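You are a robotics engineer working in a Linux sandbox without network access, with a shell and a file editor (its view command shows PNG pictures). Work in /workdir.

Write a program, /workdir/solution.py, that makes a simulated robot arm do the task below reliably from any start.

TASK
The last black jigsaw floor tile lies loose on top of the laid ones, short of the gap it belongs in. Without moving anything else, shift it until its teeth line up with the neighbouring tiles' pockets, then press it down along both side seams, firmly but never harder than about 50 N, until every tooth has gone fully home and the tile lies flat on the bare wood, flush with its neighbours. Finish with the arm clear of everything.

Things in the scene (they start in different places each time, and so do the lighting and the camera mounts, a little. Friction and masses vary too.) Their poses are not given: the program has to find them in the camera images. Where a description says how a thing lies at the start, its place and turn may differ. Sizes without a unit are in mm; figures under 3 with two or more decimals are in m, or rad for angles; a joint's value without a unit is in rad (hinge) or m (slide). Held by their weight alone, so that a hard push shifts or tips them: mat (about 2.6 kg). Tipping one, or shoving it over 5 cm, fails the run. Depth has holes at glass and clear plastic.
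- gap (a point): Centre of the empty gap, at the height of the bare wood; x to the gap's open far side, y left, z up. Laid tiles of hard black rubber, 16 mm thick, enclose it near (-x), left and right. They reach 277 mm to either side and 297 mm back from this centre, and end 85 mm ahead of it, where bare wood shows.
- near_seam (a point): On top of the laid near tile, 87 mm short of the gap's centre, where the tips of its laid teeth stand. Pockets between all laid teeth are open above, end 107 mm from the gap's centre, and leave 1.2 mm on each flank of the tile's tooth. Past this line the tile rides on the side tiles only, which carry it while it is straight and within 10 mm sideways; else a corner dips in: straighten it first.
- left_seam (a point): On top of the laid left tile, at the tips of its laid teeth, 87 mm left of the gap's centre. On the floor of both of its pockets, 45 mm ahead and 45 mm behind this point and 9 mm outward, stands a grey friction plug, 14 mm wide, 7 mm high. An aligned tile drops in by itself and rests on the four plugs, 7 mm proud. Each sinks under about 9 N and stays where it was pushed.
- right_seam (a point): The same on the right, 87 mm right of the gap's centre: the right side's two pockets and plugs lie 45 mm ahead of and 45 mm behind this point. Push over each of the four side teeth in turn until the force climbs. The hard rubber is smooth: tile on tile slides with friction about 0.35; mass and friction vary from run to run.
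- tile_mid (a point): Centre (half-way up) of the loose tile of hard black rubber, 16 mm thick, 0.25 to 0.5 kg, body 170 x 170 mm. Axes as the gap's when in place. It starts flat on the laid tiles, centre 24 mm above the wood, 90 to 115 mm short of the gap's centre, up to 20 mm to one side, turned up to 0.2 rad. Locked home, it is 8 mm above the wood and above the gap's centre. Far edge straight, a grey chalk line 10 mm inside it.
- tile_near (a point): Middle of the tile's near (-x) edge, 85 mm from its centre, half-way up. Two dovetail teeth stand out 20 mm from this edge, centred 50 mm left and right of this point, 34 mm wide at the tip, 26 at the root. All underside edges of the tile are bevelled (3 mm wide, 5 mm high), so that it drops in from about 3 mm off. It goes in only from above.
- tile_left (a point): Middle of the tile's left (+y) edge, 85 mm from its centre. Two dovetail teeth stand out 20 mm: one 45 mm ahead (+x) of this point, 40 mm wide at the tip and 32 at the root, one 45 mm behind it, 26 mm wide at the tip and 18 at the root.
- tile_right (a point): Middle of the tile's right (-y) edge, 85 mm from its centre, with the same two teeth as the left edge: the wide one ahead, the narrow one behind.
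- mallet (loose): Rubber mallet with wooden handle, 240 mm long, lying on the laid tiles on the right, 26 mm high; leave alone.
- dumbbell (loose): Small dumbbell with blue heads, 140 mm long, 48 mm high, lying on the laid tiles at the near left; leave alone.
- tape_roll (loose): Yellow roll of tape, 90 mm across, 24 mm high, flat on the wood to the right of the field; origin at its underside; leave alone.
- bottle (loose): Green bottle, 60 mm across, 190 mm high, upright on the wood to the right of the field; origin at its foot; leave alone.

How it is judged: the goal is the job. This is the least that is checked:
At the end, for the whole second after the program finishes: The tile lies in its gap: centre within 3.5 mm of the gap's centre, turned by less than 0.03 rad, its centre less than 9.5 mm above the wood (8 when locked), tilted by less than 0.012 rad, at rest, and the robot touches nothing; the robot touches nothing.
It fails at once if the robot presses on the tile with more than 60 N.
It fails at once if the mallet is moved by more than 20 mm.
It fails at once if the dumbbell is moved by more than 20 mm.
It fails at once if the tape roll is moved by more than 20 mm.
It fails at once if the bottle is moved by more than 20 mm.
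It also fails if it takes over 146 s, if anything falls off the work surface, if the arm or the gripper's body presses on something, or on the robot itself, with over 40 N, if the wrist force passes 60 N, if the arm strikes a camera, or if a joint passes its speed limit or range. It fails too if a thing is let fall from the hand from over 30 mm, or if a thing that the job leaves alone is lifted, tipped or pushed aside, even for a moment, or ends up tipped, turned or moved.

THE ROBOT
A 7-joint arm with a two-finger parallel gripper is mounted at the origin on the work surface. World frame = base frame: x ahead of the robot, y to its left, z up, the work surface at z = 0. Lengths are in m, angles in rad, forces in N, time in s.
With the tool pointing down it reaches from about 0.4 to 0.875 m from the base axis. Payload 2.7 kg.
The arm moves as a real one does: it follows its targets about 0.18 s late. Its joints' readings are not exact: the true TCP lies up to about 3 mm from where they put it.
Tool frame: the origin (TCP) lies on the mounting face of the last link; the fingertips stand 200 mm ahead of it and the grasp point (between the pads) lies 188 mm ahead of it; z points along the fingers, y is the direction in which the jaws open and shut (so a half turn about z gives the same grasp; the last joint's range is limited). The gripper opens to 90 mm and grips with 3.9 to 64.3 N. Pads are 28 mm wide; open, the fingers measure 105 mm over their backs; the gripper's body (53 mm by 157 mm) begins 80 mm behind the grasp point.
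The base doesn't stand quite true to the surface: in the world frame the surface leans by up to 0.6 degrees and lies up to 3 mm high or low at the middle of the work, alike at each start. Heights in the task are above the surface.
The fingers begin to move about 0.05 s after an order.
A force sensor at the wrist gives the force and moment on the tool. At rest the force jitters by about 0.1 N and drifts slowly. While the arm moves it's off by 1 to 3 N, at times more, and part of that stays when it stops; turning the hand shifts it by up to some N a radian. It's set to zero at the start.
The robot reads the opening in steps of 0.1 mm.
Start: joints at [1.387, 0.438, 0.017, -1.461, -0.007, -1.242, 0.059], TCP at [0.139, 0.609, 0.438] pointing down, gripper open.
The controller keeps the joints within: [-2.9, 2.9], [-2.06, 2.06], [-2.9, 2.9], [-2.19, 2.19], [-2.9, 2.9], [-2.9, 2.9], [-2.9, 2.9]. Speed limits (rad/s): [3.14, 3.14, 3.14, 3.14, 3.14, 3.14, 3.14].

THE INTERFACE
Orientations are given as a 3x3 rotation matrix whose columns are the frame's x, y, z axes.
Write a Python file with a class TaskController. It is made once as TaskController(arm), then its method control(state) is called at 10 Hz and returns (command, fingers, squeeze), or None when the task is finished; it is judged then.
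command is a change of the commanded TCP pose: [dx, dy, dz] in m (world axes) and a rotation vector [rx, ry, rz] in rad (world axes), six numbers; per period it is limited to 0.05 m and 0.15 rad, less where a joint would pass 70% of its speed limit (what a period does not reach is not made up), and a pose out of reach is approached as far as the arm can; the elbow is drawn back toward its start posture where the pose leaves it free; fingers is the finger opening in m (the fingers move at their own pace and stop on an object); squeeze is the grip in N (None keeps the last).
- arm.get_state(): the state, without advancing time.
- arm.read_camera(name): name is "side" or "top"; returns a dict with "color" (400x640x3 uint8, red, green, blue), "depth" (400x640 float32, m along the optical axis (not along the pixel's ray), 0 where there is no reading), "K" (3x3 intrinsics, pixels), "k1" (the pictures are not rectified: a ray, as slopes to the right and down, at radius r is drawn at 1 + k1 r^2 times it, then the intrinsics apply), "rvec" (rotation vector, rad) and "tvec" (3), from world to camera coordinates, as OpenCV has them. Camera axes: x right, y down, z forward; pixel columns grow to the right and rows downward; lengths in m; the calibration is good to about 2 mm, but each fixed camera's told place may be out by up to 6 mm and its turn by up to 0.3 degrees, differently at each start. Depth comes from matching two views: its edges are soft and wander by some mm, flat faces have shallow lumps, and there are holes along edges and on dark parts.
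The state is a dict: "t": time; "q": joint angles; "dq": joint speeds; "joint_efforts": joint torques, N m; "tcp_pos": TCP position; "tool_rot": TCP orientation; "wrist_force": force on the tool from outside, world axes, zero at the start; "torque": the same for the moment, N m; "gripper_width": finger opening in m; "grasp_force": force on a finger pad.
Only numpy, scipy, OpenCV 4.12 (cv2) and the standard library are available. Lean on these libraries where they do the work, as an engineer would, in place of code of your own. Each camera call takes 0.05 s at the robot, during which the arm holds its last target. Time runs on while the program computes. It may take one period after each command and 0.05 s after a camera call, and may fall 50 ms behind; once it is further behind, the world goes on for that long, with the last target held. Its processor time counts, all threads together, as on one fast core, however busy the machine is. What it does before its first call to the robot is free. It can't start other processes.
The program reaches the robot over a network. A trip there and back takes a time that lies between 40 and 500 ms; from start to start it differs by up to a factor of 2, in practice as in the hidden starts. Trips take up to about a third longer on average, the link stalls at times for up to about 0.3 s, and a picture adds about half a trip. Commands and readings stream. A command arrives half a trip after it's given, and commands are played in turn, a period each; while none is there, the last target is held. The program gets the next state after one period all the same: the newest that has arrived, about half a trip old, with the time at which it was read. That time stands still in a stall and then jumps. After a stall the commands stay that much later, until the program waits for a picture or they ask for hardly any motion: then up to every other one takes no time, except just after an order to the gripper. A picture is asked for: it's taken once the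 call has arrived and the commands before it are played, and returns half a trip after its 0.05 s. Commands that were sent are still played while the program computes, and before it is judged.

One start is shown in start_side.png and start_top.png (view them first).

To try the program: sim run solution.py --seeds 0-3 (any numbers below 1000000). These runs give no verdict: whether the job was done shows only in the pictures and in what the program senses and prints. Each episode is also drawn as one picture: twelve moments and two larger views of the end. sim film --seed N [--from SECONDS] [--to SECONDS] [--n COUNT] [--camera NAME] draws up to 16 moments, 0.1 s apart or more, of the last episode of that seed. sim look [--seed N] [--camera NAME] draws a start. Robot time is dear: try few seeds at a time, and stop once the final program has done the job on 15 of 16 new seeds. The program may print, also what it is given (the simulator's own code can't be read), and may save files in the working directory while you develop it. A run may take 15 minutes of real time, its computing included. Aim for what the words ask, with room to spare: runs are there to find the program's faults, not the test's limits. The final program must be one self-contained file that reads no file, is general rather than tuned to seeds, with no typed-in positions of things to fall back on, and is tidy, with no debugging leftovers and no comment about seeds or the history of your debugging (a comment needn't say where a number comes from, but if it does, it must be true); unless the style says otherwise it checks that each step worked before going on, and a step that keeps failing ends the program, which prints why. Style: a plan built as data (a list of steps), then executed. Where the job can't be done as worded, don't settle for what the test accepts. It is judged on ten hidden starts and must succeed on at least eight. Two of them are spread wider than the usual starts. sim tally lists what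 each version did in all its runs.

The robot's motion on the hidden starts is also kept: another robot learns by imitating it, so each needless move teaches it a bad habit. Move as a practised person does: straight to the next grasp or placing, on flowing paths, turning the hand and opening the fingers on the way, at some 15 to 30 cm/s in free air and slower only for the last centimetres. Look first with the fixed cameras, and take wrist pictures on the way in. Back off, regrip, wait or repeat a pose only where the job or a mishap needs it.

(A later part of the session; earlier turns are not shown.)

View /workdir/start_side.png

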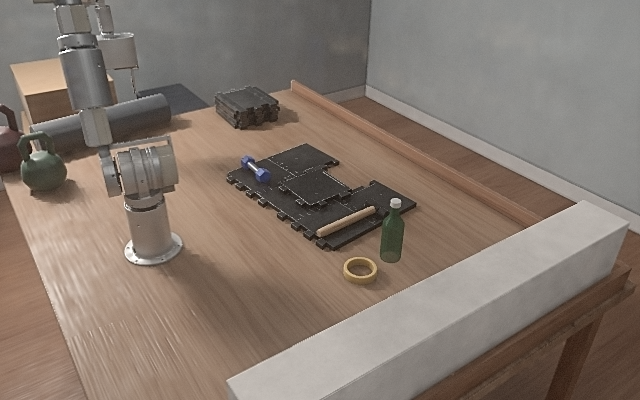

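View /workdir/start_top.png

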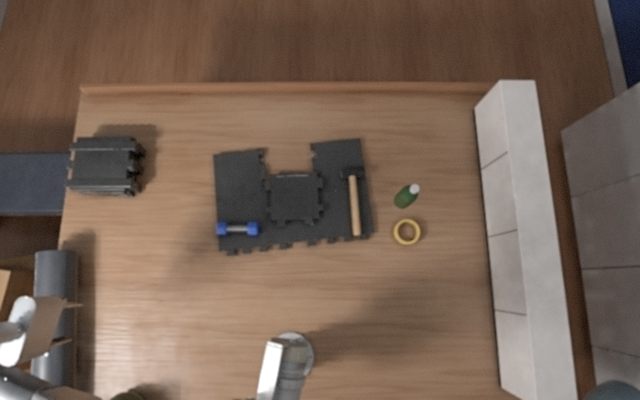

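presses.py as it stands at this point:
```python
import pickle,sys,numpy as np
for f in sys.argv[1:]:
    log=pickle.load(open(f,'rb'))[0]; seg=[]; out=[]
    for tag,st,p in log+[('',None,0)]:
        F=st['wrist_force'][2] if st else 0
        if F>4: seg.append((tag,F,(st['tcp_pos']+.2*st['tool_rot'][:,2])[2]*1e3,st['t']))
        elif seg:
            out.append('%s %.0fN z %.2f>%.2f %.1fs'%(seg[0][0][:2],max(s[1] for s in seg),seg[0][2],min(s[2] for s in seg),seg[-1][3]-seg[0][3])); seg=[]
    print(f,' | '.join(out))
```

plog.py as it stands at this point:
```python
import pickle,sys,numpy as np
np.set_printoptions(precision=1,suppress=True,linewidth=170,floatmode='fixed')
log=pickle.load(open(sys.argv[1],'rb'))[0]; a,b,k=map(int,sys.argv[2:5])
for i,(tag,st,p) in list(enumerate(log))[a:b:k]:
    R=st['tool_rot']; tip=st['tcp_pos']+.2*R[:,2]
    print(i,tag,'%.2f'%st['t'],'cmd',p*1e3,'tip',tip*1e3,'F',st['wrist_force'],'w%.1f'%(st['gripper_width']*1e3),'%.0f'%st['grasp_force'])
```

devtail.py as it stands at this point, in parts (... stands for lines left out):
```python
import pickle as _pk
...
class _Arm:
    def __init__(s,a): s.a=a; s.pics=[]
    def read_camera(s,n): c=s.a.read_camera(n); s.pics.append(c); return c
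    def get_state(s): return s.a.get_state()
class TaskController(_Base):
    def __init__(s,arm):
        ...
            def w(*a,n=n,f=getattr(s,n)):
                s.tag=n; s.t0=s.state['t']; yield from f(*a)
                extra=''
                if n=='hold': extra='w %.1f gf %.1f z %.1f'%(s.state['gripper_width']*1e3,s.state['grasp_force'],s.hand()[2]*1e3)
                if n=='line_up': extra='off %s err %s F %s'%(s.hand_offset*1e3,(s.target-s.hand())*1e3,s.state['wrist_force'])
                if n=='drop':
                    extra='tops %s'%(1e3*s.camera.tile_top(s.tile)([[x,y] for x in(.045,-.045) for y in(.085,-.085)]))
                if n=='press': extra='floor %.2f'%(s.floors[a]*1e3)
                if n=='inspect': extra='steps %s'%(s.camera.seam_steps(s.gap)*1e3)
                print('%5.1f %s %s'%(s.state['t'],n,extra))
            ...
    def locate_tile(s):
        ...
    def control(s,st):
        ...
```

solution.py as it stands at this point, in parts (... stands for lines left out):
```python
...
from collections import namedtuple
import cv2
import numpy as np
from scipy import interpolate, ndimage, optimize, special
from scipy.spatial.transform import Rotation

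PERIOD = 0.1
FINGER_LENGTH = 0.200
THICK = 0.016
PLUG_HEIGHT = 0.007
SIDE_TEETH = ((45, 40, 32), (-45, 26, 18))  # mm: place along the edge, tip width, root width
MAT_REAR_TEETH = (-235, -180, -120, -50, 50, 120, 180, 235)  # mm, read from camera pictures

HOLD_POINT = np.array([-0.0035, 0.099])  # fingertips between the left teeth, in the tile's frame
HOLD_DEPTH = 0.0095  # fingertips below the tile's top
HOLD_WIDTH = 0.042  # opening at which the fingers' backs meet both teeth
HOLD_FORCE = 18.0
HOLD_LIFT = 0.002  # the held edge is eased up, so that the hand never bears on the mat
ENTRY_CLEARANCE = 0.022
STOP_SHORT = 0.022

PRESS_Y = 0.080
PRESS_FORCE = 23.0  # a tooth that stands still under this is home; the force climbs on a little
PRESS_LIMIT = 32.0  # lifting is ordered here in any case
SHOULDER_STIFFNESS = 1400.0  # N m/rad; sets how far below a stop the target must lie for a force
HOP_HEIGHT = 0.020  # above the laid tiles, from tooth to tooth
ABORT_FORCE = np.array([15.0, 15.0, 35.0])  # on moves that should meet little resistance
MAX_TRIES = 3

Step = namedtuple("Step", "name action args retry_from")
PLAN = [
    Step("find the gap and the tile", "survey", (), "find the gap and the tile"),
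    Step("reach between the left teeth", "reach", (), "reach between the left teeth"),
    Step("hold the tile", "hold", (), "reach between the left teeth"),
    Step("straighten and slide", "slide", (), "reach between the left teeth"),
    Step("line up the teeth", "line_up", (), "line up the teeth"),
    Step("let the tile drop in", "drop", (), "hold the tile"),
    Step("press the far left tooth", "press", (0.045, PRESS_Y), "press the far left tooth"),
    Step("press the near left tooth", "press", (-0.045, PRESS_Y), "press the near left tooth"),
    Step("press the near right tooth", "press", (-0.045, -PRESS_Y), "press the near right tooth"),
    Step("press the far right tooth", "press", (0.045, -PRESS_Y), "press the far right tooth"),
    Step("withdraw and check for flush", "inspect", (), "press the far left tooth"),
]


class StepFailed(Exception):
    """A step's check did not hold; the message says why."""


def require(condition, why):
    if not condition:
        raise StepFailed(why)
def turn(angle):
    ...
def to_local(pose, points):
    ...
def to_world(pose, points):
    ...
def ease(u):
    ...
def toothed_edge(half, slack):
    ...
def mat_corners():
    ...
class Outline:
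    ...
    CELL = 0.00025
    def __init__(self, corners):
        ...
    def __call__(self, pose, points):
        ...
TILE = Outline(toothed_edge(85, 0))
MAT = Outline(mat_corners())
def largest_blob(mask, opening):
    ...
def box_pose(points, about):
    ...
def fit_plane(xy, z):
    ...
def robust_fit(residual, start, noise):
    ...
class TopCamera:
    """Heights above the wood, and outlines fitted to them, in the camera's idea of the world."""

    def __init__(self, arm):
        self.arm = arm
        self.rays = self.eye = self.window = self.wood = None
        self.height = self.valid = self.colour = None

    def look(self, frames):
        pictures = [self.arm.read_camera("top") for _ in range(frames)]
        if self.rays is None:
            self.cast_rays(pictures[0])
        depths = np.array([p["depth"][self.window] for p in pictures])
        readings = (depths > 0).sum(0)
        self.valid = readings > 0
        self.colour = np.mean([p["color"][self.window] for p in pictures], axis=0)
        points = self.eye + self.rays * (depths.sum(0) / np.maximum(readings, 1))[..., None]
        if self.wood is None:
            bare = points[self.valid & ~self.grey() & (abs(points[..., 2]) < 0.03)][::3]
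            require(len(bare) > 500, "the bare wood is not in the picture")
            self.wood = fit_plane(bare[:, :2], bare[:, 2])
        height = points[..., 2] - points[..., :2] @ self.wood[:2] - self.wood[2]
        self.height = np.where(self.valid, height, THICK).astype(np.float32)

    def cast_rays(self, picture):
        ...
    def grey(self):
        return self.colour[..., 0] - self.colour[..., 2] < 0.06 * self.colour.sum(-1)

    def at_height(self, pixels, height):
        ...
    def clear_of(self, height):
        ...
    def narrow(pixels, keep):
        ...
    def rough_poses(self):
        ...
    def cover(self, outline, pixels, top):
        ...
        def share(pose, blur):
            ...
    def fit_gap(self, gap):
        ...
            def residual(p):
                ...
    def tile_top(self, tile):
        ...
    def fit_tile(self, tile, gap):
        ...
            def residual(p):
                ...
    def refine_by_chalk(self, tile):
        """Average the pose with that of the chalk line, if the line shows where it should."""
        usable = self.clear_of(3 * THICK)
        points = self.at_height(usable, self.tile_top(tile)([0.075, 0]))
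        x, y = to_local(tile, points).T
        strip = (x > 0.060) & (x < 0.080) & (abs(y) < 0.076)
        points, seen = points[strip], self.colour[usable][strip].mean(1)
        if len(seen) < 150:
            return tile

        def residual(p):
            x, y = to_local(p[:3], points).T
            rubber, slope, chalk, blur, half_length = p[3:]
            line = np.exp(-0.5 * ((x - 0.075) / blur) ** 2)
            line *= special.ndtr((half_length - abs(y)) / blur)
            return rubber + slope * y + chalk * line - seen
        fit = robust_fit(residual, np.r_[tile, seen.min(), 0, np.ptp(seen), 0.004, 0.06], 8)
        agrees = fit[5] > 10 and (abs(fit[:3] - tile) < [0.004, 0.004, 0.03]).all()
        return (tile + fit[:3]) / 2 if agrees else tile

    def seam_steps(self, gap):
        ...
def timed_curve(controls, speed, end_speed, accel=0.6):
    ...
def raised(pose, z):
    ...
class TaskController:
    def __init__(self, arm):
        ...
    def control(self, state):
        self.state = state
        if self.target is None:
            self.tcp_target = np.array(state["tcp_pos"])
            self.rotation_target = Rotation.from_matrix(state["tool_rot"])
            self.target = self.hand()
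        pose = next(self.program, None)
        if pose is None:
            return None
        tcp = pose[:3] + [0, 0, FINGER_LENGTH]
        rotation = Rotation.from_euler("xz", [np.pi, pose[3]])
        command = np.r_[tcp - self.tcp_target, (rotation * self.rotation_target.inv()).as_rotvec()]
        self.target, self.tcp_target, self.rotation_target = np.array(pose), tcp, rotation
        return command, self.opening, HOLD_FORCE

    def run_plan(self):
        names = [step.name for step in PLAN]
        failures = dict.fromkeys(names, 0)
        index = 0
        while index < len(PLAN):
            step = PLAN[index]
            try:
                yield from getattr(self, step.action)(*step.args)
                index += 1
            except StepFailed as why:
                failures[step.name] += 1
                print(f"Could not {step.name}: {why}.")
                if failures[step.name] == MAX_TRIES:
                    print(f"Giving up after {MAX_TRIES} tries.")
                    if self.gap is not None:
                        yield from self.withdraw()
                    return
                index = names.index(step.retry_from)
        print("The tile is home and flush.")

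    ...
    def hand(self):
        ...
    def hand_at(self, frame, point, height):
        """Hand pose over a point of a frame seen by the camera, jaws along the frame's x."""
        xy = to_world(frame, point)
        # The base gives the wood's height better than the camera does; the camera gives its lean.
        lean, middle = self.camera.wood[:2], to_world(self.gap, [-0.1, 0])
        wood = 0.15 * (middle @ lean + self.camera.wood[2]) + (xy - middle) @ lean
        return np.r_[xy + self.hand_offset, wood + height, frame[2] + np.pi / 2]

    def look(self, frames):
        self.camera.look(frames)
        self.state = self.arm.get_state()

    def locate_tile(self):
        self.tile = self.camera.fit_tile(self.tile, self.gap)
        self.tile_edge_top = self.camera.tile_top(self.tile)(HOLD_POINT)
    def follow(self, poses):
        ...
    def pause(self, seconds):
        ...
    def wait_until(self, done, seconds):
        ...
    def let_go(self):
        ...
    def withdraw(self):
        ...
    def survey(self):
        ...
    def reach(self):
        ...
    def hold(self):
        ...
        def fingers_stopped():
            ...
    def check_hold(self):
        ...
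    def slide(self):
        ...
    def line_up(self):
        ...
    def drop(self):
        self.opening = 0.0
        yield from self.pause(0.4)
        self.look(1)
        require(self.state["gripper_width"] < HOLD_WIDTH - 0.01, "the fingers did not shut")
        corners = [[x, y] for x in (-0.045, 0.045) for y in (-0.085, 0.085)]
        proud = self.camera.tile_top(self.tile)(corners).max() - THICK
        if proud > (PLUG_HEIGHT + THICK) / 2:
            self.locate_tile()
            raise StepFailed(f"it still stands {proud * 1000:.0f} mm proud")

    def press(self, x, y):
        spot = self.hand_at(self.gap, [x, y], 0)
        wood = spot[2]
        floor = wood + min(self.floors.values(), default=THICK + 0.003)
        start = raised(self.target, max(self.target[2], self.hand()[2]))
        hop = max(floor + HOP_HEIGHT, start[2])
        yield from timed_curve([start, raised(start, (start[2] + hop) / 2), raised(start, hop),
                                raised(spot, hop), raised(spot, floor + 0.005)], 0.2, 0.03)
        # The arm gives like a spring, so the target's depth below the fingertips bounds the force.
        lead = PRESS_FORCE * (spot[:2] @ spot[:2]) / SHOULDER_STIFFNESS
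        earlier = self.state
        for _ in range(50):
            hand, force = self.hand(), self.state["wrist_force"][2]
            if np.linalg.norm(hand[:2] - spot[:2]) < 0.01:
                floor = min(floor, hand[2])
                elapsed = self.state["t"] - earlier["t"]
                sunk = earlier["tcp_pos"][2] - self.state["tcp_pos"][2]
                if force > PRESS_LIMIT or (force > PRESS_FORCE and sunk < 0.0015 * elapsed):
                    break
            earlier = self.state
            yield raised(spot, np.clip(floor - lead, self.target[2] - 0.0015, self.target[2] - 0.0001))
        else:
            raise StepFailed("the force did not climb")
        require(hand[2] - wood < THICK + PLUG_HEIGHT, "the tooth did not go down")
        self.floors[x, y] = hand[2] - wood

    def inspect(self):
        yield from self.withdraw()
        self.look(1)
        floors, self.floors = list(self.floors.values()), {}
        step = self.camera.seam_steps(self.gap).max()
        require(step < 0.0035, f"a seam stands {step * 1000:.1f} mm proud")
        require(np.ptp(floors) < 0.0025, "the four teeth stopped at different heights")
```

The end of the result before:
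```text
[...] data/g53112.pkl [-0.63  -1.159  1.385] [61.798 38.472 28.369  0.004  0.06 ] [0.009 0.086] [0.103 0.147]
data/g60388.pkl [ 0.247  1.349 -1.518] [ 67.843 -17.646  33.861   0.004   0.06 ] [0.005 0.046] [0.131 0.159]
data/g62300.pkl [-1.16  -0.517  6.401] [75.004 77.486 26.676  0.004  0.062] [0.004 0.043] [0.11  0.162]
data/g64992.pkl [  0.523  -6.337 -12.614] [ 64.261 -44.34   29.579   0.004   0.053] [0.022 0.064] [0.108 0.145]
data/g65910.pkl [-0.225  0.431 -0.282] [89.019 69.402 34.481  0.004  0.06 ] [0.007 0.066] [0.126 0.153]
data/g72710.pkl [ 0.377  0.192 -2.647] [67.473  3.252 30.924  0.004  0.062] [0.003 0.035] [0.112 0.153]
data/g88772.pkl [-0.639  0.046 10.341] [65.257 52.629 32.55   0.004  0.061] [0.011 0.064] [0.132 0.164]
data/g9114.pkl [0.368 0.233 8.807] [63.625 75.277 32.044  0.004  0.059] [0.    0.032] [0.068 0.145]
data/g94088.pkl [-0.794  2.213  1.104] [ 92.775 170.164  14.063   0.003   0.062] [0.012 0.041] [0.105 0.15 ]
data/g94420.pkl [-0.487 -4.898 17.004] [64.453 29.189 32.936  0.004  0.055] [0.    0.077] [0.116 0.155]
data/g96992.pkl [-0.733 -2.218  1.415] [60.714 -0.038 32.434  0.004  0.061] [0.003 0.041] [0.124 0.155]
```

```bash
cd /workdir; cat > lp.py <<'E'
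import numpy as np
from scipy.optimize import linprog
hull=[(82,82),(62,102),(28,102),(-55,102),(-82,82),(-102,64)]; hull+=[(x,-y) for x,y in hull]
pl=[(45,96),(-45,96),(-45,-96),(45,-96)]
def run(seq,F,P,W=2.5):
    h=np.full(4,7.); zs=[]
    for p in seq:
        c=np.r_[F+W,F*p[0],F*p[1],-P*np.ones(4)]; A=[];
        for x,y in hull: A.append(np.r_[-1,-x,-y,0,0,0,0])
        for i,(x,y) in enumerate(pl):
            for dx in(-7,7):
                for dy in(-6,6): A.append(np.r_[-1,-x-dx,-y-dy,np.eye(4)[i]])
        r=linprog(c,A_ub=A,b_ub=np.zeros(len(A)),bounds=[(None,None)]*3+[(0,v) for v in h]); h=r.x[3:]; zs.append(r.x[:3]@[1,*p])
    return h,np.array(zs)
np.set_printoptions(precision=1,suppress=True)
for xf,xn,y in((45,-45,80),(34,-38,80),(30,-36,80),(30,-30,80),(30,-30,74),(25,-25,74),(20,-20,74)):
  for name,seq in(('FN-NF',[(xf,y),(xn,y),(xn,-y),(xf,-y)]),('NF-FN',[(xn,y),(xf,y),(xf,-y),(xn,-y)])):
    print(xf,xn,y,name,[str(run(seq,F,P)[0]) for F,P in((26,9),(33,9),(33,11),(38,11))],run(seq,33,9)[1])
E
python3 lp.py
```

```text
45 -45 80 FN-NF ['[1.3 0.  0.5 0. ]', '[1.3 0.  0.  0. ]', '[1.3 0.  0.5 0. ]', '[1.3 0.  0.5 0. ]'] [2.4 0.9 0.2 0.2]
45 -45 80 NF-FN ['[0.2 1.8 0.4 1.7]', '[0.  0.2 0.  0.1]', '[0.2 1.8 0.4 1.7]', '[0.  0.2 0.  0.1]'] [1.2 0.8 0.1 0. ]
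34 -38 80 FN-NF ['[1.3 0.  0.5 0. ]', '[0. 0. 0. 0.]', '[0.3 0.  0.1 0. ]', '[0.3 0.  0.  0. ]'] [0.8 0.8 0.  0. ]
34 -38 80 NF-FN ['[0.  0.2 0.  0.1]', '[0. 0. 0. 0.]', '[0.  0.2 0.  0.1]', '[0.  0.1 0.  0. ]'] [1.2 0.8 0.  0. ]
30 -36 80 FN-NF ['[0.3 0.  0.1 0. ]', '[0. 0. 0. 0.]', '[0.3 0.  0.1 0. ]', '[0. 0. 0. 0.]'] [0.8 0.8 0.  0. ]
30 -36 80 NF-FN ['[0.  0.2 0.  0.1]', '[0. 0. 0. 0.]', '[0.  0.2 0.  0.1]', '[0. 0. 0. 0.]'] [1.3 0.8 0.  0. ]
30 -30 80 FN-NF ['[0.3 0.  0.  0. ]', '[0. 0. 0. 0.]', '[0.3 0.  0.  0. ]', '[0. 0. 0. 0.]'] [0.8 0.8 0.  0. ]
30 -30 80 NF-FN ['[0.  0.1 0.  0. ]', '[0. 0. 0. 0.]', '[0.  0.1 0.  0. ]', '[0. 0. 0. 0.]'] [0.8 0.8 0.  0. ]
30 -30 74 FN-NF ['[0.3 0.  0.1 0. ]', '[0. 0. 0. 0.]', '[0.3 0.  0.1 0. ]', '[0. 0. 0. 0.]'] [1. 1. 0. 0.]
30 -30 74 NF-FN ['[0.  0.1 0.  0. ]', '[0. 0. 0. 0.]', '[0.  0.1 0.  0. ]', '[0. 0. 0. 0.]'] [1. 1. 0. 0.]
25 -25 74 FN-NF ['[0. 0. 0. 0.]', '[0. 0. 0. 0.]', '[0. 0. 0. 0.]', '[0. 0. 0. 0.]'] [1. 1. 0. 0.]
25 -25 74 NF-FN ['[0. 0. 0. 0.]', '[0. 0. 0. 0.]', '[0. 0. 0. 0.]', '[0. 0. 0. 0.]'] [1. 1. 0. 0.]
20 -20 74 FN-NF ['[0. 0. 0. 0.]', '[0. 0. 0. 0.]', '[0. 0. 0. 0.]', '[0. 0. 0. 0.]'] [1. 1. 0. 0.]
20 -20 74 NF-FN ['[0. 0. 0. 0.]', '[0. 0. 0. 0.]', '[0. 0. 0. 0.]', '[0. 0. 0. 0.]'] [1. 1. 0. 0.]
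```

```bash
cd /workdir; python3 - <<'E'
s=open('solution.py').read()
s=s.replace('''PRESS_Y = 0.080
PRESS_FORCE = 23.0  # a tooth that stands still under this is home; the force climbs on a little
PRESS_LIMIT = 32.0  # lifting is ordered here in any case
SHOULDER_STIFFNESS = 1400.0  # N m/rad; sets how far below a stop the target must lie for a force
''','''# Each tooth is pressed at the inner corner of its root.  Pressed further out, the tile pivots
# on its corner and leaves the plug short of home.
FAR_LEFT, NEAR_LEFT = (0.031, 0.076), (-0.036, 0.076)
FAR_RIGHT, NEAR_RIGHT = (0.031, -0.076), (-0.036, -0.076)
PRESS_FORCE = 29.0  # a tooth that stands still under this is home; the force climbs on a little
PRESS_LIMIT = 35.0  # lifting is ordered here in any case
SHOULDER_STIFFNESS = 1700.0  # N m/rad; sets how far below a stop the target must lie for a force
''')
s=s.replace('(0.045, PRESS_Y)','FAR_LEFT').replace('(-0.045, PRESS_Y)','NEAR_LEFT').replace('(-0.045, -PRESS_Y)','NEAR_RIGHT').replace('(0.045, -PRESS_Y)','FAR_RIGHT')
s=s.replace("self.target[2] - 0.0001))","self.target[2] - 0.0002))").replace("sunk < 0.0015 * elapsed","sunk < 0.001 * elapsed").replace("for _ in range(50):","for _ in range(45):")
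s=s.replace("< 0.06 * self.colour","< 0.075 * self.colour")
s=s.replace('''        agrees = fit[5] > 10 and (abs(fit[:3] - tile) < [0.004, 0.004, 0.03]).all()
        return (tile + fit[:3]) / 2 if agrees else tile''','''        whole = fit[5] > 10 and abs(fit[7] - CHALK_HALF_LENGTH) < 0.003
        agrees = (abs(fit[:3] - tile) < [0.004, 0.004, 0.03]).all()
        return (tile + fit[:3]) / 2 if whole and agrees else tile''')
s=s.replace("fit = robust_fit(residual, np.r_[tile, seen.min(), 0, np.ptp(seen), 0.004, 0.06], 8)","start = np.r_[tile, seen.min(), 0, np.ptp(seen), 0.004, CHALK_HALF_LENGTH]\n        fit = robust_fit(residual, start, 8)")
s=s.replace('''read from camera pictures
''','''read from camera pictures
CHALK_HALF_LENGTH = 0.0605  # read from camera pictures
''')
a=s.index('        floors, self.floors = list')
s=s[:a]+'''        floors, self.floors = self.floors, {}
        step = self.camera.seam_steps(self.gap).max()
        require(step < 0.004, f"a seam stands {step * 1000:.1f} mm proud")
        slant = max(abs(floors[FAR_LEFT] - floors[NEAR_LEFT]),
                    abs(floors[FAR_RIGHT] - floors[NEAR_RIGHT]))
        require(slant < 0.001 and np.ptp(list(floors.values())) < 0.003,
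                "the four teeth stopped at different heights")
'''
open('solution.py','w').write(s)
E
cat > audit.py <<'E'

_aud=[(.045,.08),(-.045,.08),(-.045,-.08),(.045,-.08),(.045,-.125)]
PLAN=PLAN+[Step('a%d'%i,'press',p,'a%d'%i) for i,p in enumerate(_aud)]+[Step('w','withdraw',(),'w')]
E
cat solution.py audit.py devtail.py > dev.py; sim run dev.py --seeds 3-4;  python3 presses.py $(ls -tr data/r*.pkl|tail -2)
```

```text
seed 3: ran (48.4 s, 0.23 s of it while the program computed)
  peaks (forces smoothed over 0.04 s; joint_speed as a share of its limit): {'wrist_N': 41.73, 'joint_speed': 0.21}
  printed:
          tile rel [-112.8   -2.6] -131.9 top 32.2
      1.3 survey 
      5.1 reach 
      6.3 hold w 43.3 gf 18.0 z 22.6
      8.1 slide 
          tile rel [-23.1  -4.2] -20.7 top 35.6
     11.1 line_up off [-0.9  4.5] err [ 7.9  0.7 -0.8  5.1] F [-0.7  0.  -2.8]
     12.2 drop tops [20.3 23.3 21.7 24.7]
     16.3 press floor 16.86
     19.5 press floor 16.00
     22.9 press floor 14.78
     25.8 press floor 14.67
     27.6 withdraw 
     28.6 inspect steps [ 1.  -1.1  1.8  3. ]
     32.5 press floor 15.10
     35.4 press floor 15.13
     38.6 press floor 14.65
     41.7 press floor 14.60
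     44.4 press floor 14.46
     46.5 withdraw 
    The tile is home and flush.
    data/r78027.pkl
seed 4: ran (64.31 s, 0.27 s of it while the program computed)
  peaks (forces smoothed over 0.04 s; joint_speed as a share of its limit): {'wrist_N': 48.16, 'joint_speed': 0.19}
  printed:
          tile rel [-100.9   -4.9] -124.5 top 32.8
      1.7 survey 
      5.4 reach 
      6.7 hold w 43.3 gf 17.9 z 22.7
      8.5 slide 
          tile rel [-27.5  -4.2] 1.6 top 34.5
     11.9 line_up off [6.2 4. ] err [ 9.3 -0.5 -0.9 -0.5] F [-0.2 -0.2 -1.2]
     13.1 drop tops [20.9 25.7 20.3 25.1]
     16.0 press floor 18.88
     20.1 press floor 17.06
     23.4 press floor 16.39
     26.4 press floor 16.14
     28.2 withdraw 
    Could not withdraw and check for flush: the four teeth stopped at different heights.
     33.1 press floor 16.07
     35.9 press floor 16.03
     39.0 press floor 16.00
     41.8 press floor 16.02
     43.6 withdraw 
     44.5 inspect steps [ 2.2 -0.9  0.1 -0.3]
     48.4 press floor 16.07
     51.3 press floor 16.03
     54.6 press floor 15.98
     57.7 press floor 16.03
     60.4 press floor 16.00
     62.2 withdraw 
    The tile is home and flush.
    data/r117614.pkl
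seed 3 drawn, picture: /workdir/pics/film_22_3.png
seed 4 drawn, picture: /workdir/pics/film_22_4.png
2 run
data/r78027.pkl pr 34N z 21.56>16.32 2.8s | pr 38N z 18.50>15.95 1.6s | pr 36N z 20.68>14.48 1.7s | pr 38N z 14.46>14.03 1.3s | pr 39N z 15.19>14.66 1.5s | pr 40N z 15.31>15.15 1.0s | pr 36N z 14.70>14.41 1.1s | pr 37N z 14.11>13.90 1.3s | pr 38N z 13.88>13.66 1.3s
data/r117614.pkl pr 34N z 21.71>17.48 1.6s | pr 40N z 20.44>16.16 2.5s | pr 36N z 20.82>14.83 1.6s | pr 39N z 14.91>14.31 1.3s | pr 36N z 15.68>14.82 1.5s | pr 41N z 15.39>15.22 1.0s | pr 43N z 14.79>14.59 1.0s | pr 38N z 14.46>14.21 1.3s | pr 37N z 15.01>14.76 1.5s | pr 42N z 15.45>15.28 1.2s | pr 46N z 14.83>14.62 1.2s | pr 37N z 14.33>14.11 1.2s | pr 41N z 14.11>13.90 1.2s
```

```bash
cd /workdir; python3 plog.py data/r117614.pkl 92 235 1; python3 - <<'E'
import pickle,numpy as np
log=pickle.load(open('data/r117614.pkl','rb'))[0]
for i,(t,st,p) in enumerate(log):
    F=st['wrist_force']
    if F[2]>28 and i%4==0 and i<240: print(i,np.round(F,1),np.round((st['torque']-np.cross(.2*st['tool_rot'][:,2],F))[:2]/F[2]*1e3,1))
E
```

```text
92 press 13.86 cmd [ 700.8  110.4   29.0 1464.5] tip [670.9 136.7  25.0] F [0.3 0.2 0.1] w0.5 0
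93 press 13.96 cmd [ 701.6  109.8   25.1 1464.5] tip [670.9 136.6  25.0] F [0.2 0.3 0.1] w0.5 0
94 press 14.03 cmd [ 701.7  109.7   22.8 1464.5] tip [669.6 136.2  25.9] F [-0.1  0.3  0.1] w0.5 0
95 press 14.13 cmd [ 701.7  109.7   21.3 1464.5] tip [668.5 135.7  29.3] F [0.6 0.9 0.2] w0.5 0
96 press 14.31 cmd [ 701.7  109.7   19.8 1464.5] tip [670.7 132.4  34.6] F [-0.8  0.8 -1.2] w0.5 0
97 press 14.40 cmd [ 701.7  109.7   18.3 1464.5] tip [679.3 128.3  40.5] F [ 1.1 -0.9  0.8] w0.5 0
98 press 14.46 cmd [ 701.7  109.7   16.8 1464.5] tip [685.5 124.7  42.9] F [ 0.1 -1.1  2.0] w0.5 0
99 press 14.56 cmd [ 701.7  109.7   15.3 1464.5] tip [693.2 118.3  41.7] F [ 0.7 -0.8  1.0] w0.5 0
100 press 14.70 cmd [ 701.7  109.7   13.8 1464.5] tip [698.9 112.4  34.8] F [-0.4  0.0 -0.4] w0.5 0
101 press 14.81 cmd [ 701.7  109.7   12.3 1464.5] tip [699.5 110.4  29.3] F [ 0.1 -0.9  0.2] w0.5 0
102 press 14.91 cmd [ 701.7  109.7   10.8 1464.5] tip [699.5 109.9  25.5] F [ 0.4 -0.1 -0.8] w0.5 0
103 press 15.00 cmd [ 701.7  109.7    9.3 1464.5] tip [700.5 110.1  23.5] F [ 0.2 -0.3 -0.0] w0.5 0
104 press 15.10 cmd [ 701.7  109.7    9.1 1464.5] tip [701.3 110.3  22.2] F [ 0.1 -0.1 -0.1] w0.5 0
105 press 15.21 cmd [ 701.7  109.7    8.9 1464.5] tip [701.5 110.3  21.7] F [-2.4  0.1  8.8] w0.5 4
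106 press 15.31 cmd [ 701.7  109.7    8.7 1464.5] tip [701.8 110.3  21.5] F [-3.8 -0.0 12.2] w0.5 6
107 press 15.40 cmd [ 701.7  109.7    8.5 1464.5] tip [702.3 110.4  20.9] F [-4.2 -0.2 13.9] w0.5 7
108 press 15.49 cmd [ 701.7  109.7    8.3 1464.5] tip [702.8 110.4  20.1] F [-4.6  0.5 15.1] w0.5 7
109 press 15.59 cmd [ 701.7  109.7    8.1 1464.5] tip [703.1 110.4  19.2] F [-5.2  0.2 16.9] w0.5 8
110 press 15.68 cmd [ 701.7  109.7    7.9 1464.5] tip [703.4 110.4  18.3] F [-5.6 -0.1 17.4] w0.5 8
111 press 15.78 cmd [ 701.7  109.7    7.7 1464.5] tip [703.5 110.4  17.9] F [-7.3  0.6 25.7] w0.5 12
112 press 15.88 cmd [ 701.7  109.7    7.5 1464.5] tip [703.5 110.4  17.7] F [-9.9  0.1 29.3] w0.5 14
113 press 15.98 cmd [ 701.7  109.7   20.5 1464.5] tip [703.5 110.4  17.7] F [-10.7   0.0  30.2] w0.5 15
114 press 16.11 cmd [ 701.7  109.7   28.4 1464.5] tip [703.5 110.4  17.7] F [-11.1  -0.1  30.8] w0.5 15
115 press 16.20 cmd [ 701.6  109.7   33.5 1464.5] tip [703.5 110.4  17.6] F [-11.7  -0.2  31.1] w0.5 15
116 press 16.30 cmd [ 697.1  110.2   36.1 1464.5] tip [703.5 110.4  17.6] F [-11.9  -0.4  32.0] w0.5 16
117 press 16.40 cmd [ 686.4  111.3   37.6 1464.5] tip [703.5 110.4  17.5] F [-12.3   0.3  32.7] w0.5 16
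118 press 16.48 cmd [ 670.7  113.0   38.1 1464.5] tip [703.5 110.4  17.5] F [-12.8   0.2  33.4] w0.5 16
119 press 16.57 cmd [ 657.4  114.4   37.6 1464.5] tip [703.5 110.4  17.5] F [-12.9   0.1  33.7] w0.5 16
120 press 16.69 cmd [ 647.7  115.4   35.9 1464.5] tip [703.5 110.4  17.5] F [-13.2   0.1  34.2] w0.5 16
121 press 16.79 cmd [ 640.9  116.2   33.0 1464.5] tip [703.4 110.4  17.6] F [-8.7 -0.2 21.5] w0.5 10
122 press 16.86 cmd [ 636.9  116.6   29.3 1464.5] tip [703.3 110.3  18.2] F [-0.3 -0.4  2.0] w0.5 1
123 press 16.96 cmd [ 635.3  116.8   25.5 1464.5] tip [701.8 110.1  21.3] F [ 0.9 -0.1  1.1] w0.5 0
124 press 17.11 cmd [ 635.0  116.8   23.1 1464.5] tip [701.5 110.1  31.8] F [1.0 0.2 0.1] w0.5 0
125 press 17.20 cmd [ 635.0  116.8   21.6 1464.5] tip [695.3 109.3  36.7] F [ 1.0 -0.3  1.6] w0.5 0
126 press 17.29 cmd [ 635.0  116.8   20.1 1464.5] tip [683.5 112.0  38.1] F [-0.4 -0.3  0.8] w0.5 0
127 press 17.39 cmd [ 635.0  116.8   18.6 1464.5] tip [669.6 115.2  38.6] F [ 0.3 -0.3  0.8] w0.5 0
128 press 17.48 cmd [ 635.0  116.8   17.1 1464.5] tip [658.6 116.4  38.3] F [ 0.6 -0.1 -0.1] w0.5 0
129 press 17.58 cmd [ 635.0  116.8   15.6 1464.5] tip [649.3 117.3  36.6] F [0.1 0.7 0.2] w0.5 0
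130 press 17.72 cmd [ 635.0  116.8   14.1 1464.5] tip [640.6 117.1  32.3] F [0.6 0.4 0.1] w0.5 0
131 press 17.81 cmd [ 635.0  116.8   12.6 1464.5] tip [637.4 117.2  29.1] F [ 0.0 -0.1  0.7] w0.5 0
132 press 17.91 cmd [ 635.0  116.8   11.1 1464.5] tip [636.4 117.4  27.3] F [-0.1  0.6 -0.1] w0.5 0
133 press 18.01 cmd [ 635.0  116.8   10.9 1464.5] tip [636.6 117.6  26.7] F [0.3 0.0 0.1] w0.5 0
134 press 18.11 cmd [ 635.0  116.8   10.7 1464.5] tip [636.9 117.6  26.1] F [0.7 0.0 0.5] w0.5 0
135 press 18.20 cmd [ 635.0  116.8   10.5 1464.5] tip [636.6 117.6  24.1] F [ 0.4 -0.4  0.1] w0.5 0
136 press 18.27 cmd [ 635.0  116.8   10.3 1464.5] tip [636.2 117.5  22.2] F [ 0.1 -0.3 -0.5] w0.5 0
137 press 18.37 cmd [ 635.0  116.8   10.1 1464.5] tip [636.1 117.5  20.4] F [-0.9  0.3  8.4] w0.5 4
138 press 18.40 cmd [ 635.0  116.8    9.9 1464.5] tip [636.1 117.6  20.0] F [-1.5  0.4  8.8] w0.5 4
139 press 18.46 cmd [ 635.0  116.8    9.7 1464.5] tip [636.1 117.6  19.3] F [-2.1  0.7  9.0] w0.5 4
140 press 18.56 cmd [ 635.0  116.8    9.5 1464.5] tip [636.2 117.8  18.0] F [-3.1  0.7  9.3] w0.5 5
141 press 18.70 cmd [ 635.0  116.8    9.3 1464.5] tip [636.2 117.8  16.6] F [-4.5  0.9 15.0] w0.5 7
142 press 18.90 cmd [ 635.0  116.8    9.1 1464.5] tip [636.2 117.8  16.5] F [-6.5  0.9 19.4] w0.5 10
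143 press 19.00 cmd [ 635.0  116.8    8.9 1464.5] tip [636.4 117.7  16.5] F [-6.3  1.1 19.0] w0.5 9
144 press 19.09 cmd [ 635.0  116.8    8.7 1464.5] tip [636.4 117.7  16.5] F [-6.7  1.0 20.1] w0.5 10
145 press 19.19 cmd [ 635.0  116.8    8.5 1464.5] tip [636.4 117.7  16.4] F [-6.7  1.3 23.1] w0.5 12
146 press 19.24 cmd [ 635.0  116.8    8.3 1464.5] tip [636.4 117.7  16.4] F [-6.6  1.2 22.9] w0.5 11
147 press 19.34 cmd [ 635.0  116.8    8.1 1464.5] tip [636.4 117.7  16.4] F [-7.4  1.2 23.4] w0.5 12
148 press 19.51 cmd [ 635.0  116.8    7.9 1464.5] tip [636.4 117.7  16.4] F [-7.7  1.0 23.7] w0.5 12
149 press 19.60 cmd [ 635.0  116.8    7.7 1464.5] tip [636.4 117.7  16.3] F [-8.3  1.5 28.4] w0.5 14
150 press 19.66 cmd [ 635.0  116.8    7.5 1464.5] tip [636.4 117.7  16.3] F [-8.3  1.7 28.5] w0.5 14
151 press 19.76 cmd [ 635.0  116.8    7.3 1464.5] tip [636.4 117.7  16.3] F [-8.1  1.8 28.3] w0.5 14
152 press 19.88 cmd [ 635.0  116.8    7.1 1464.5] tip [636.5 117.7  16.3] F [-8.9  1.7 28.9] w0.5 14
153 press 19.98 cmd [ 635.0  116.8    6.9 1464.5] tip [636.5 117.7  16.3] F [-8.7  2.0 28.8] w0.5 14
154 press 20.07 cmd [ 635.0  116.8   19.2 1464.5] tip [636.5 117.7  16.3] F [-9.0  1.4 32.4] w0.5 16
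155 press 20.17 cmd [ 635.0  116.8   27.1 1464.5] tip [636.5 117.7  16.3] F [-9.7  1.5 33.7] w0.5 17
156 press 20.30 cmd [ 635.0  116.7   31.3 1464.5] tip [636.4 117.7  16.2] F [-9.7  1.5 34.9] w0.5 17
157 press 20.40 cmd [ 634.5  111.8   33.1 1464.5] tip [636.5 117.7  16.2] F [-9.7  1.6 35.9] w0.5 18
158 press 20.50 cmd [ 633.3  100.6   34.3 1464.5] tip [636.5 117.7  16.2] F [-10.7   1.5  37.2] w0.5 19
159 press 20.62 cmd [ 631.5   83.6   35.2 1464.5] tip [636.5 117.7  16.2] F [-10.7   1.6  38.2] w0.5 19
160 press 20.72 cmd [ 629.4   63.9   35.6 1464.5] tip [636.5 117.7  16.2] F [-10.7   1.6  39.2] w0.5 20
161 press 20.80 cmd [ 627.3   44.2   35.7 1464.5] tip [636.5 117.7  16.2] F [-11.7   1.6  39.7] w0.5 20
162 press 20.86 cmd [ 625.2   24.4   35.5 1464.5] tip [636.5 117.7  16.2] F [-10.9   1.6  36.8] w0.5 18
163 press 20.96 cmd [ 623.2    5.8   34.6 1464.5] tip [636.2 117.6  16.9] F [1.0 0.7 0.3] w0.5 0
164 press 21.07 cmd [ 621.7   -8.2   33.2 1464.5] tip [632.4 117.0  20.1] F [-0.3  0.2 -0.1] w0.5 0
165 press 21.17 cmd [ 620.6  -18.5   31.3 1464.5] tip [631.3 116.8  25.1] F [-0.6  0.2  0.1] w0.5 0
166 press 21.23 cmd [ 619.8  -26.0   29.1 1464.5] tip [631.8 115.4  28.4] F [-0.2  0.9  0.0] w0.5 0
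167 press 21.33 cmd [ 619.3  -31.0   26.3 1464.5] tip [634.5 107.8  33.5] F [ 0.3  1.1 -0.2] w0.5 0
168 press 21.45 cmd [ 619.0  -33.8   23.1 1464.5] tip [633.5  88.9  36.5] F [0.9 0.9 0.3] w0.5 0
169 press 21.55 cmd [ 618.9  -34.3   20.7 1464.5] tip [629.8  68.3  36.8] F [-1.1  0.4  0.1] w0.5 0
170 press 21.60 cmd [ 618.9  -34.3   19.2 1464.5] tip [628.7  58.0  36.8] F [-0.7 -0.8  0.5] w0.5 0
171 press 21.66 cmd [ 618.9  -34.3   17.7 1464.5] tip [627.4  46.2  36.9] F [0.6 0.8 0.1] w0.5 0
172 press 21.76 cmd [ 618.9  -34.3   16.2 1464.5] tip [625.3  26.5  36.8] F [-0.6 -0.1 -0.3] w0.5 0
173 press 21.98 cmd [ 618.9  -34.3   14.7 1464.5] tip [621.7  -8.8  34.1] F [-0.2  0.2  1.3] w0.5 0
174 press 22.12 cmd [ 618.9  -34.3   13.2 1464.5] tip [620.9 -21.2  32.6] F [-0.3  0.1 -0.1] w0.5 0
175 press 22.22 cmd [ 618.9  -34.3   11.7 1464.5] tip [620.9 -27.3  31.8] F [ 0.7  0.4 -0.7] w0.5 0
176 press 22.32 cmd [ 618.9  -34.3   10.2 1464.5] tip [621.0 -31.2  30.0] F [ 0.8 -0.0  0.2] w0.5 0
177 press 22.41 cmd [ 618.9  -34.3    9.2 1464.5] tip [620.3 -32.8  26.5] F [0.6 0.2 0.1] w0.5 0
178 press 22.51 cmd [ 618.9  -34.3    9.0 1464.5] tip [619.6 -33.4  23.0] F [ 0.3  0.2 -0.1] w0.5 0
179 press 22.62 cmd [ 618.9  -34.3    8.8 1464.5] tip [619.5 -33.5  20.8] F [-0.8  0.4  7.7] w0.5 4
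180 press 22.72 cmd [ 618.9  -34.3    8.6 1464.5] tip [619.4 -33.6  20.0] F [-3.5 -0.2 12.3] w0.5 6
181 press 22.80 cmd [ 618.9  -34.3    8.4 1464.5] tip [619.3 -33.7  19.3] F [-5.6  2.0 16.7] w0.5 8
182 press 22.89 cmd [ 618.9  -34.3    8.2 1464.5] tip [619.3 -33.9  18.7] F [-6.5  1.5 19.4] w0.5 10
183 press 22.99 cmd [ 618.9  -34.3    8.0 1464.5] tip [619.4 -34.0  17.4] F [-6.5  1.6 20.3] w0.5 10
184 press 23.07 cmd [ 618.9  -34.3    7.8 1464.5] tip [619.4 -34.1  16.4] F [-6.8  1.5 21.5] w0.5 11
185 press 23.18 cmd [ 618.9  -34.3    7.6 1464.5] tip [619.5 -34.1  15.5] F [-7.5  2.0 25.6] w0.5 13
186 press 23.31 cmd [ 618.9  -34.3    7.4 1464.5] tip [619.6 -34.2  15.1] F [-8.6  2.5 29.0] w0.5 14
187 press 23.42 cmd [ 618.9  -34.3   17.9 1464.5] tip [619.6 -34.2  15.1] F [-8.7  2.7 29.7] w0.5 15
188 press 23.52 cmd [ 618.9  -34.3   25.6 1464.5] tip [619.6 -34.2  15.0] F [-9.8  2.9 31.4] w0.5 15
189 press 23.60 cmd [ 619.0  -34.4   30.3 1464.5] tip [619.6 -34.2  15.0] F [-9.8  3.0 31.8] w0.5 16
190 press 23.68 cmd [ 623.8  -34.9   32.8 1464.5] tip [619.6 -34.2  15.0] F [-9.8  3.0 32.8] w0.5 16
191 press 23.78 cmd [ 634.7  -36.0   34.1 1464.5] tip [619.6 -34.2  15.0] F [-9.8  3.0 33.3] w0.5 17
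192 press 23.87 cmd [ 650.3  -37.7   34.6 1464.5] tip [619.6 -34.2  14.9] F [-10.7   2.9  34.6] w0.5 17
193 press 23.97 cmd [ 663.4  -39.1   34.1 1464.5] tip [619.6 -34.2  14.9] F [-10.5   2.8  35.2] w0.5 17
194 press 24.07 cmd [ 673.0  -40.1   32.4 1464.5] tip [619.6 -34.2  14.8] F [-11.5   2.8  36.3] w0.5 18
195 press 24.18 cmd [ 679.8  -40.8   29.5 1464.5] tip [619.6 -34.2  14.8] F [-11.7   2.7  36.5] w0.5 18
196 press 24.24 cmd [ 683.8  -41.3   25.8 1464.5] tip [619.6 -34.2  15.0] F [-5.0  1.0 13.2] w0.5 6
197 press 24.34 cmd [ 685.3  -41.4   22.0 1464.5] tip [618.2 -34.1  16.3] F [ 0.3 -0.5 -0.6] w0.5 0
198 press 24.40 cmd [ 685.5  -41.4   19.6 1464.5] tip [616.3 -33.9  18.7] F [ 0.0  0.1 -0.5] w0.5 0
199 press 24.48 cmd [ 685.5  -41.4   18.1 1464.5] tip [615.3 -33.9  22.9] F [ 0.0  0.0 -0.9] w0.5 0
200 press 24.58 cmd [ 685.5  -41.4   16.6 1464.5] tip [621.1 -34.6  28.9] F [-0.8  1.6 -1.6] w0.5 0
201 press 24.81 cmd [ 685.5  -41.4   15.1 1464.5] tip [651.1 -41.7  40.2] F [ 0.3 -0.7  1.1] w0.5 0
202 press 24.91 cmd [ 685.5  -41.4   13.6 1464.5] tip [663.3 -43.1  39.6] F [ 0.0 -0.4 -0.4] w0.5 0
203 press 25.00 cmd [ 685.5  -41.4   12.1 1464.5] tip [672.1 -43.8  37.7] F [-0.2 -1.0  0.7] w0.5 0
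204 press 25.10 cmd [ 685.5  -41.4   10.6 1464.5] tip [679.0 -43.0  33.4] F [ 0.9 -0.8  0.2] w0.5 0
205 press 25.20 cmd [ 685.5  -41.4    9.1 1464.5] tip [682.8 -42.0  28.3] F [ 0.9  0.6 -0.1] w0.5 0
206 press 25.29 cmd [ 685.5  -41.4    7.6 1464.5] tip [683.8 -41.6  24.3] F [ 0.4  0.5 -0.1] w0.5 0
207 press 25.39 cmd [ 685.5  -41.4    6.6 1464.5] tip [683.6 -41.3  21.5] F [-0.0  0.2 -0.1] w0.5 0
208 press 25.50 cmd [ 685.5  -41.4    6.4 1464.5] tip [684.0 -41.2  19.8] F [-0.2 -0.3 -0.0] w0.5 0
209 press 25.60 cmd [ 685.5  -41.4    6.2 1464.5] tip [685.0 -41.1  18.5] F [ 0.1  0.2 -0.0] w0.5 0
210 press 25.68 cmd [ 685.5  -41.4    6.0 1464.5] tip [685.6 -41.1  17.4] F [ 0.3  0.2 -0.1] w0.5 0
211 press 25.78 cmd [ 685.5  -41.4    5.8 1464.5] tip [686.2 -41.1  16.1] F [-0.0 -0.0  0.2] w0.5 0
212 press 25.82 cmd [ 685.5  -41.4    5.6 1464.5] tip [686.4 -41.1  15.5] F [ 0.4 -0.2  0.0] w0.5 0
213 press 25.93 cmd [ 685.5  -41.4    5.4 1464.5] tip [686.6 -41.1  14.9] F [-2.5  1.0 10.5] w0.5 5
214 press 26.00 cmd [ 685.5  -41.4    5.2 1464.5] tip [686.6 -41.1  14.9] F [-4.6  1.1 12.5] w0.5 6
215 press 26.06 cmd [ 685.5  -41.4    5.0 1464.5] tip [686.6 -41.1  14.6] F [-5.0  1.3 15.1] w0.5 7
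216 press 26.16 cmd [ 685.5  -41.4    4.8 1464.5] tip [686.6 -41.2  14.4] F [-7.0  2.3 23.7] w0.5 12
217 withdraw 26.37 cmd [ 685.5  -41.4    7.6 1464.5] tip [686.6 -41.2  14.4] F [-11.2   2.8  31.4] w0.5 16
218 withdraw 26.47 cmd [ 685.5  -41.1   15.9 1464.5] tip [686.6 -41.2  14.4] F [-11.8   2.8  32.9] w0.5 16
219 withdraw 26.57 cmd [ 685.3  -39.5   29.7 1464.5] tip [686.6 -41.2  14.4] F [-12.4   2.7  33.8] w0.5 17
220 withdraw 26.68 cmd [ 684.8  -35.1   48.6 1464.5] tip [686.7 -41.2  14.3] F [-12.7   2.7  34.6] w0.5 17
221 withdraw 26.77 cmd [ 683.6  -25.4   71.0 1464.5] tip [686.7 -41.1  14.3] F [-13.0   2.7  35.1] w0.5 17
222 withdraw 26.89 cmd [ 681.8  -10.5   91.7 1464.5] tip [686.7 -41.1  14.3] F [-13.5   2.8  36.0] w0.5 18
223 withdraw 26.99 cmd [ 679.5    9.2  109.7 1464.5] tip [686.7 -41.2  14.3] F [-14.3   3.4  38.0] w0.5 19
224 withdraw 27.10 cmd [ 676.8   31.9  124.0 1464.5] tip [686.7 -41.2  14.3] F [-14.9   3.6  39.2] w0.5 19
225 withdraw 27.21 cmd [ 673.8   56.3  134.9 1464.5] tip [686.7 -41.2  14.3] F [-14.3   3.1  36.8] w0.5 18
226 withdraw 27.31 cmd [ 670.8   81.7  143.2 1464.5] tip [686.7 -40.9  15.1] F [ 1.1  0.2 -0.6] w0.5 0
227 withdraw 27.40 cmd [ 667.7  107.8  149.3 1464.5] tip [683.2 -40.0  21.8] F [-0.4  0.4 -2.5] w0.5 0
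228 withdraw 27.48 cmd [ 664.5  134.2  153.7 1464.5] tip [682.8 -39.6  34.1] F [ 0.3 -1.0 -1.3] w0.5 0
229 withdraw 27.57 cmd [ 661.3  160.7  156.7 1464.5] tip [683.5 -34.3  55.2] F [-1.4 -0.1  0.4] w0.5 0
230 withdraw 27.68 cmd [ 658.4  185.4  158.5 1464.5] tip [683.1 -22.6  78.3] F [-0.7 -1.6  1.1] w0.5 0
231 withdraw 27.78 cmd [ 656.1  204.7  159.3 1464.5] tip [681.6  -6.2  96.9] F [ 0.2 -1.0  1.0] w0.5 0
232 withdraw 27.87 cmd [ 654.4  218.5  159.6 1464.5] tip [679.7  11.6 111.0] F [-0.2 -1.4  1.9] w0.5 0
233 withdraw 27.97 cmd [ 653.4  226.7  159.6 1464.5] tip [677.3  35.5 125.1] F [-0.0  0.5 -0.0] w0.5 0
234 withdraw 28.11 cmd [ 653.1  229.5  159.6 1464.5] tip [673.0  71.3 139.4] F [0.5 1.4 0.0] w0.5 0
112 [-9.9  0.1 29.3] [-4.5 13.4]
116 [-11.9  -0.4  32. ] [-5.7 13.3]
120 [-13.2   0.1  34.2] [-5.7 13.4]
152 [-8.9  1.7 28.9] [-7.8  7.3]
156 [-9.7  1.5 34.9] [-8.4  6.3]
160 [-10.7   1.6  39.2] [-7.7  6.9]
188 [-9.8  2.9 31.4] [3.7 7. ]
192 [-10.7   2.9  34.6] [3.9 7.1]
220 [-12.7   2.7  34.6] [ 4.4 10.9]
224 [-14.9   3.6  39.2] [4.  9.7]
```

```bash
cd /workdir; python3 - <<'E'
s=open('solution.py').read()
a=s.index('    def press(self')
s=s[:a]+'''    def press(self, tooth):
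        spot = self.hand_at(self.gap, tooth, 0)
        reach = np.linalg.norm(spot[:2])
        floor = spot[2] + min(self.floors.values(), default=THICK + 0.003)
        start = self.hand() if self.state["wrist_force"][2] > PRESS_FORCE else self.target
        hop = max(floor + HOP_HEIGHT, start[2])
        yield from timed_curve([start, raised(start, (start[2] + hop) / 2), raised(start, hop),
                                raised(spot, hop), raised(spot, floor + 0.005)], 0.2, 0.03)
        # The arm gives like a spring, so the target's depth below the fingertips bounds the force.
        # It gives outward as well as upward, so the target leans back toward the base.
        lead = PRESS_FORCE * reach ** 2 / SHOULDER_STIFFNESS
        inward = np.r_[-spot[:2] / reach, 0, 0]
        earlier = self.state
        for _ in range(50):
            hand, force = self.hand(), self.state["wrist_force"][2]
            if np.linalg.norm(hand[:2] - spot[:2]) < 0.01:
                floor = min(floor, hand[2])
                elapsed = self.state["t"] - earlier["t"]
                sunk = earlier["tcp_pos"][2] - self.state["tcp_pos"][2]
                if force > PRESS_LIMIT or (force > PRESS_FORCE and sunk < 0.001 * elapsed):
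                    break
            earlier = self.state
            z = np.clip(floor - lead, self.target[2] - 0.002, self.target[2] - 0.0002)
            yield raised(spot, z) + PRESS_LEAN * max(floor - z, 0) * inward
        else:
            raise StepFailed("the force did not climb")
        require(hand[2] - spot[2] < THICK + PLUG_HEIGHT, "the tooth did not go down")

    def level(self, first, second):
        """The first tooth of a seam can stop short while the second still stands on its plug."""
        if self.floors[first] - self.floors[second] > LEVEL_TOLERANCE:
            yield from self.press(first)
        require(self.floors[first] - self.floors[second] < 2 * LEVEL_TOLERANCE,
                "one of its teeth stops higher than the other")

    def inspect(self):
        yield from self.withdraw()
        self.look(1)
        floors, self.floors = list(self.floors.values()), {}
        step = self.camera.seam_steps(self.gap).mean()
        require(step < 0.003, f"the tile stands {step * 1000:.1f} mm proud")
        require(np.ptp(floors) < 0.003, "the four teeth stopped at different heights")
'''
s=s.replace('''    def look(self, frames):
        self.camera.look''','''    def note_floor(self):
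        """Keep the lowest height at which each tooth has borne a full press."""
        if self.state["wrist_force"][2] < PRESS_FORCE or self.gap is None:
            return
        hand = self.hand()
        for tooth in (FAR_LEFT, NEAR_LEFT, NEAR_RIGHT, FAR_RIGHT):
            offset = hand - self.hand_at(self.gap, tooth, 0)
            if np.linalg.norm(offset[:2]) < 0.01:
                self.floors[tooth] = min(offset[2], self.floors.get(tooth, np.inf))

    def look(self, frames):
        self.camera.look''')
s=s.replace("        pose = next(self.program","        self.note_floor()\n        pose = next(self.program")
a=s.index('Step = namedtuple'); b=s.index('class StepFailed')
s=s[:a]+'''# A step that fails is tried again from the step named in `retry_from`, or else from itself.
Step = namedtuple("Step", "name action args retry_from", defaults=((), None))
PLAN = [
    Step("find the gap and the tile", "survey"),
    Step("reach between the left teeth", "reach"),
    Step("hold the tile", "hold", retry_from="reach between the left teeth"),
    Step("straighten and slide", "slide", retry_from="reach between the left teeth"),
    Step("line up the teeth", "line_up"),
    Step("let the tile drop in", "drop", retry_from="hold the tile"),
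    Step("press the far left tooth", "press", (FAR_LEFT,)),
    Step("press the near left tooth", "press", (NEAR_LEFT,)),
    Step("level the left seam", "level", (FAR_LEFT, NEAR_LEFT)),
    Step("press the near right tooth", "press", (NEAR_RIGHT,)),
    Step("press the far right tooth", "press", (FAR_RIGHT,)),
    Step("level the right seam", "level", (NEAR_RIGHT, FAR_RIGHT)),
    Step("withdraw and check for flush", "inspect", retry_from="press the far left tooth"),
]


'''+s[b:]
s=s.replace("names.index(step.retry_from)","names.index(step.retry_from or step.name)")
s=s.replace("SHOULDER_STIFFNESS = 1700.0","PRESS_LEAN = 0.5  # inward shift of the target per unit of its depth below the fingertips\nLEVEL_TOLERANCE = 0.0006\nSHOULDER_STIFFNESS = 1550.0")
s=s.replace("corners = [[x, y] for x in (-0.045, 0.045) for y in (-0.085, 0.085)]\n        proud = self.camera.tile_top(self.tile)(corners)","sides = [[0.07, 0], [-0.07, 0], [0, 0.07], [0, -0.07]]\n        proud = self.camera.tile_top(self.tile)(sides)")
open('solution.py','w').write(s)
d=open('devtail.py').read()
d=d.replace("extra='floor %.2f'%(s.floors[a]*1e3)","extra='floors %s F %s'%(np.round(np.array(list(s.floors.values()))*1e3,2).tolist(),s.state['wrist_force'])").replace("[[x,y] for x in(.045,-.045) for y in(.085,-.085)]","[[0.07, 0], [-0.07, 0], [0, 0.07], [0, -0.07]]").replace("print('%5.1f %s","if n not in('level','withdraw','slide','reach'): print('%5.1f %s")
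open('devtail.py','w').write(d)
E
sed -i "s/'press',p,/'press',(p,),/" audit.py
cat solution.py devtail.py > dev.py; sim run dev.py --seeds 4-6;  python3 presses.py $(ls -tr data/r*.pkl|tail -3)
```

```text
seed 4: ran (33.54 s, 0.27 s of it while the program computed)
  peaks (forces smoothed over 0.04 s; joint_speed as a share of its limit): {'wrist_N': 54.71, 'joint_speed': 0.19}
  printed:
          tile rel [-100.9   -4.9] -124.5 top 32.8
      1.7 survey 
      6.7 hold w 43.3 gf 17.9 z 22.7
          tile rel [-27.5  -4.2] 1.6 top 34.5
     11.9 line_up off [6.2 4. ] err [ 9.3 -0.5 -0.9 -0.5] F [-0.2 -0.2 -1.2]
     13.1 drop tops [23.5 22.5 21.  25. ]
     16.2 press floors [18.24] F [-7.1  0.8 29.4]
     19.2 press floors [18.14, 17.04] F [-3.5  2.  29.1]
     22.0 press floors [16.81, 17.0] F [-10.4   2.6  49.3]
     26.5 press floors [16.78, 17.0, 16.03] F [-1.7  6.4 29.5]
     29.2 press floors [16.78, 17.0, 15.96, 15.93] F [-7.4  3.5 43.3]
     32.0 inspect steps [ 0.1 -0.1  0.5  2.8]
    The tile is home and flush.
    data/r117614.pkl
seed 5: ran (28.07 s, 0.26 s of it while the program computed)
  peaks (forces smoothed over 0.04 s; joint_speed as a share of its limit): {'wrist_N': 47.9, 'joint_speed': 0.21}
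  printed:
          tile rel [-114.    -3.9] -181.3 top 32.1
      1.1 survey 
      6.1 hold w 43.3 gf 18.3 z 22.5
          tile rel [-26.1  -0.5] -7.2 top 34.2
     10.5 line_up off [3.5 0.7] err [ 3.5 -0.5 -0.9 -0. ] F [ 1.7 -0.4 -2.7]
     11.5 drop tops [22.6 21.8 20.6 23.9]
     16.0 press floors [16.1] F [-4.5  2.3 29.1]
     18.5 press floors [15.83, 15.49] F [-6.   3.  36.6]
     21.6 press floors [15.83, 15.43, 15.5] F [-10.9  -1.2  30.8]
     24.2 press floors [15.83, 15.43, 15.05, 14.55] F [-6.5  4.  44.6]
     26.6 inspect steps [ 0.8  1.2 -1.5 -0.4]
    The tile is home and flush.
    data/r81704.pkl
seed 6: ran (31.52 s, 0.25 s of it while the program computed)
  peaks (forces smoothed over 0.04 s; joint_speed as a share of its limit): {'wrist_N': 50.66, 'joint_speed': 0.22}
  printed:
          tile rel [-90.8   5.3] -70.2 top 33.1
      1.5 survey 
      6.6 hold w 43.2 gf 18.5 z 21.4
          tile rel [-27.5  -1.4] 6.0 top 36.7
     11.8 line_up off [6.3 1.7] err [ 9.2 -0.3 -0.9 -1.3] F [-0.3 -0.3 -1.7]
     13.2 drop tops [22.8 21.8 22.  22.6]
     17.6 press floors [16.74] F [-5.6  2.2 31.1]
     20.4 press floors [16.33, 15.94] F [-5.   3.  32.5]
     24.5 press floors [16.33, 15.87, 14.99] F [-9.8 -2.1 29.1]
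     27.2 press floors [16.33, 15.87, 14.41, 14.17] F [-6.1  3.6 40.9]
     30.0 inspect steps [-0.1  0.1  1.4 -0.3]
    The tile is home and flush.
    data/r101279.pkl
seed 4 drawn, picture: /workdir/pics/film_25_4.png
seed 5 drawn, picture: /workdir/pics/film_25_5.png
seed 6 drawn, picture: /workdir/pics/film_25_6.png
3 run
data/r81704.pkl pr 32N z 21.01>15.35 3.2s | pr 42N z 15.58>15.26 0.8s | pr 33N z 19.78>14.09 1.4s | pr 47N z 14.22>13.26 1.0s
data/r117614.pkl pr 33N z 21.72>16.94 1.9s | pr 32N z 18.66>16.23 1.4s | pr 52N z 16.60>15.57 1.2s | pr 37N z 19.42>14.63 2.4s | pr 53N z 14.35>14.10 1.1s
data/r101279.pkl pr 37N z 21.31>15.85 3.0s | pr 39N z 17.76>15.66 1.2s | pr 35N z 20.63>14.19 2.3s | pr 50N z 14.02>13.62 1.1s
```

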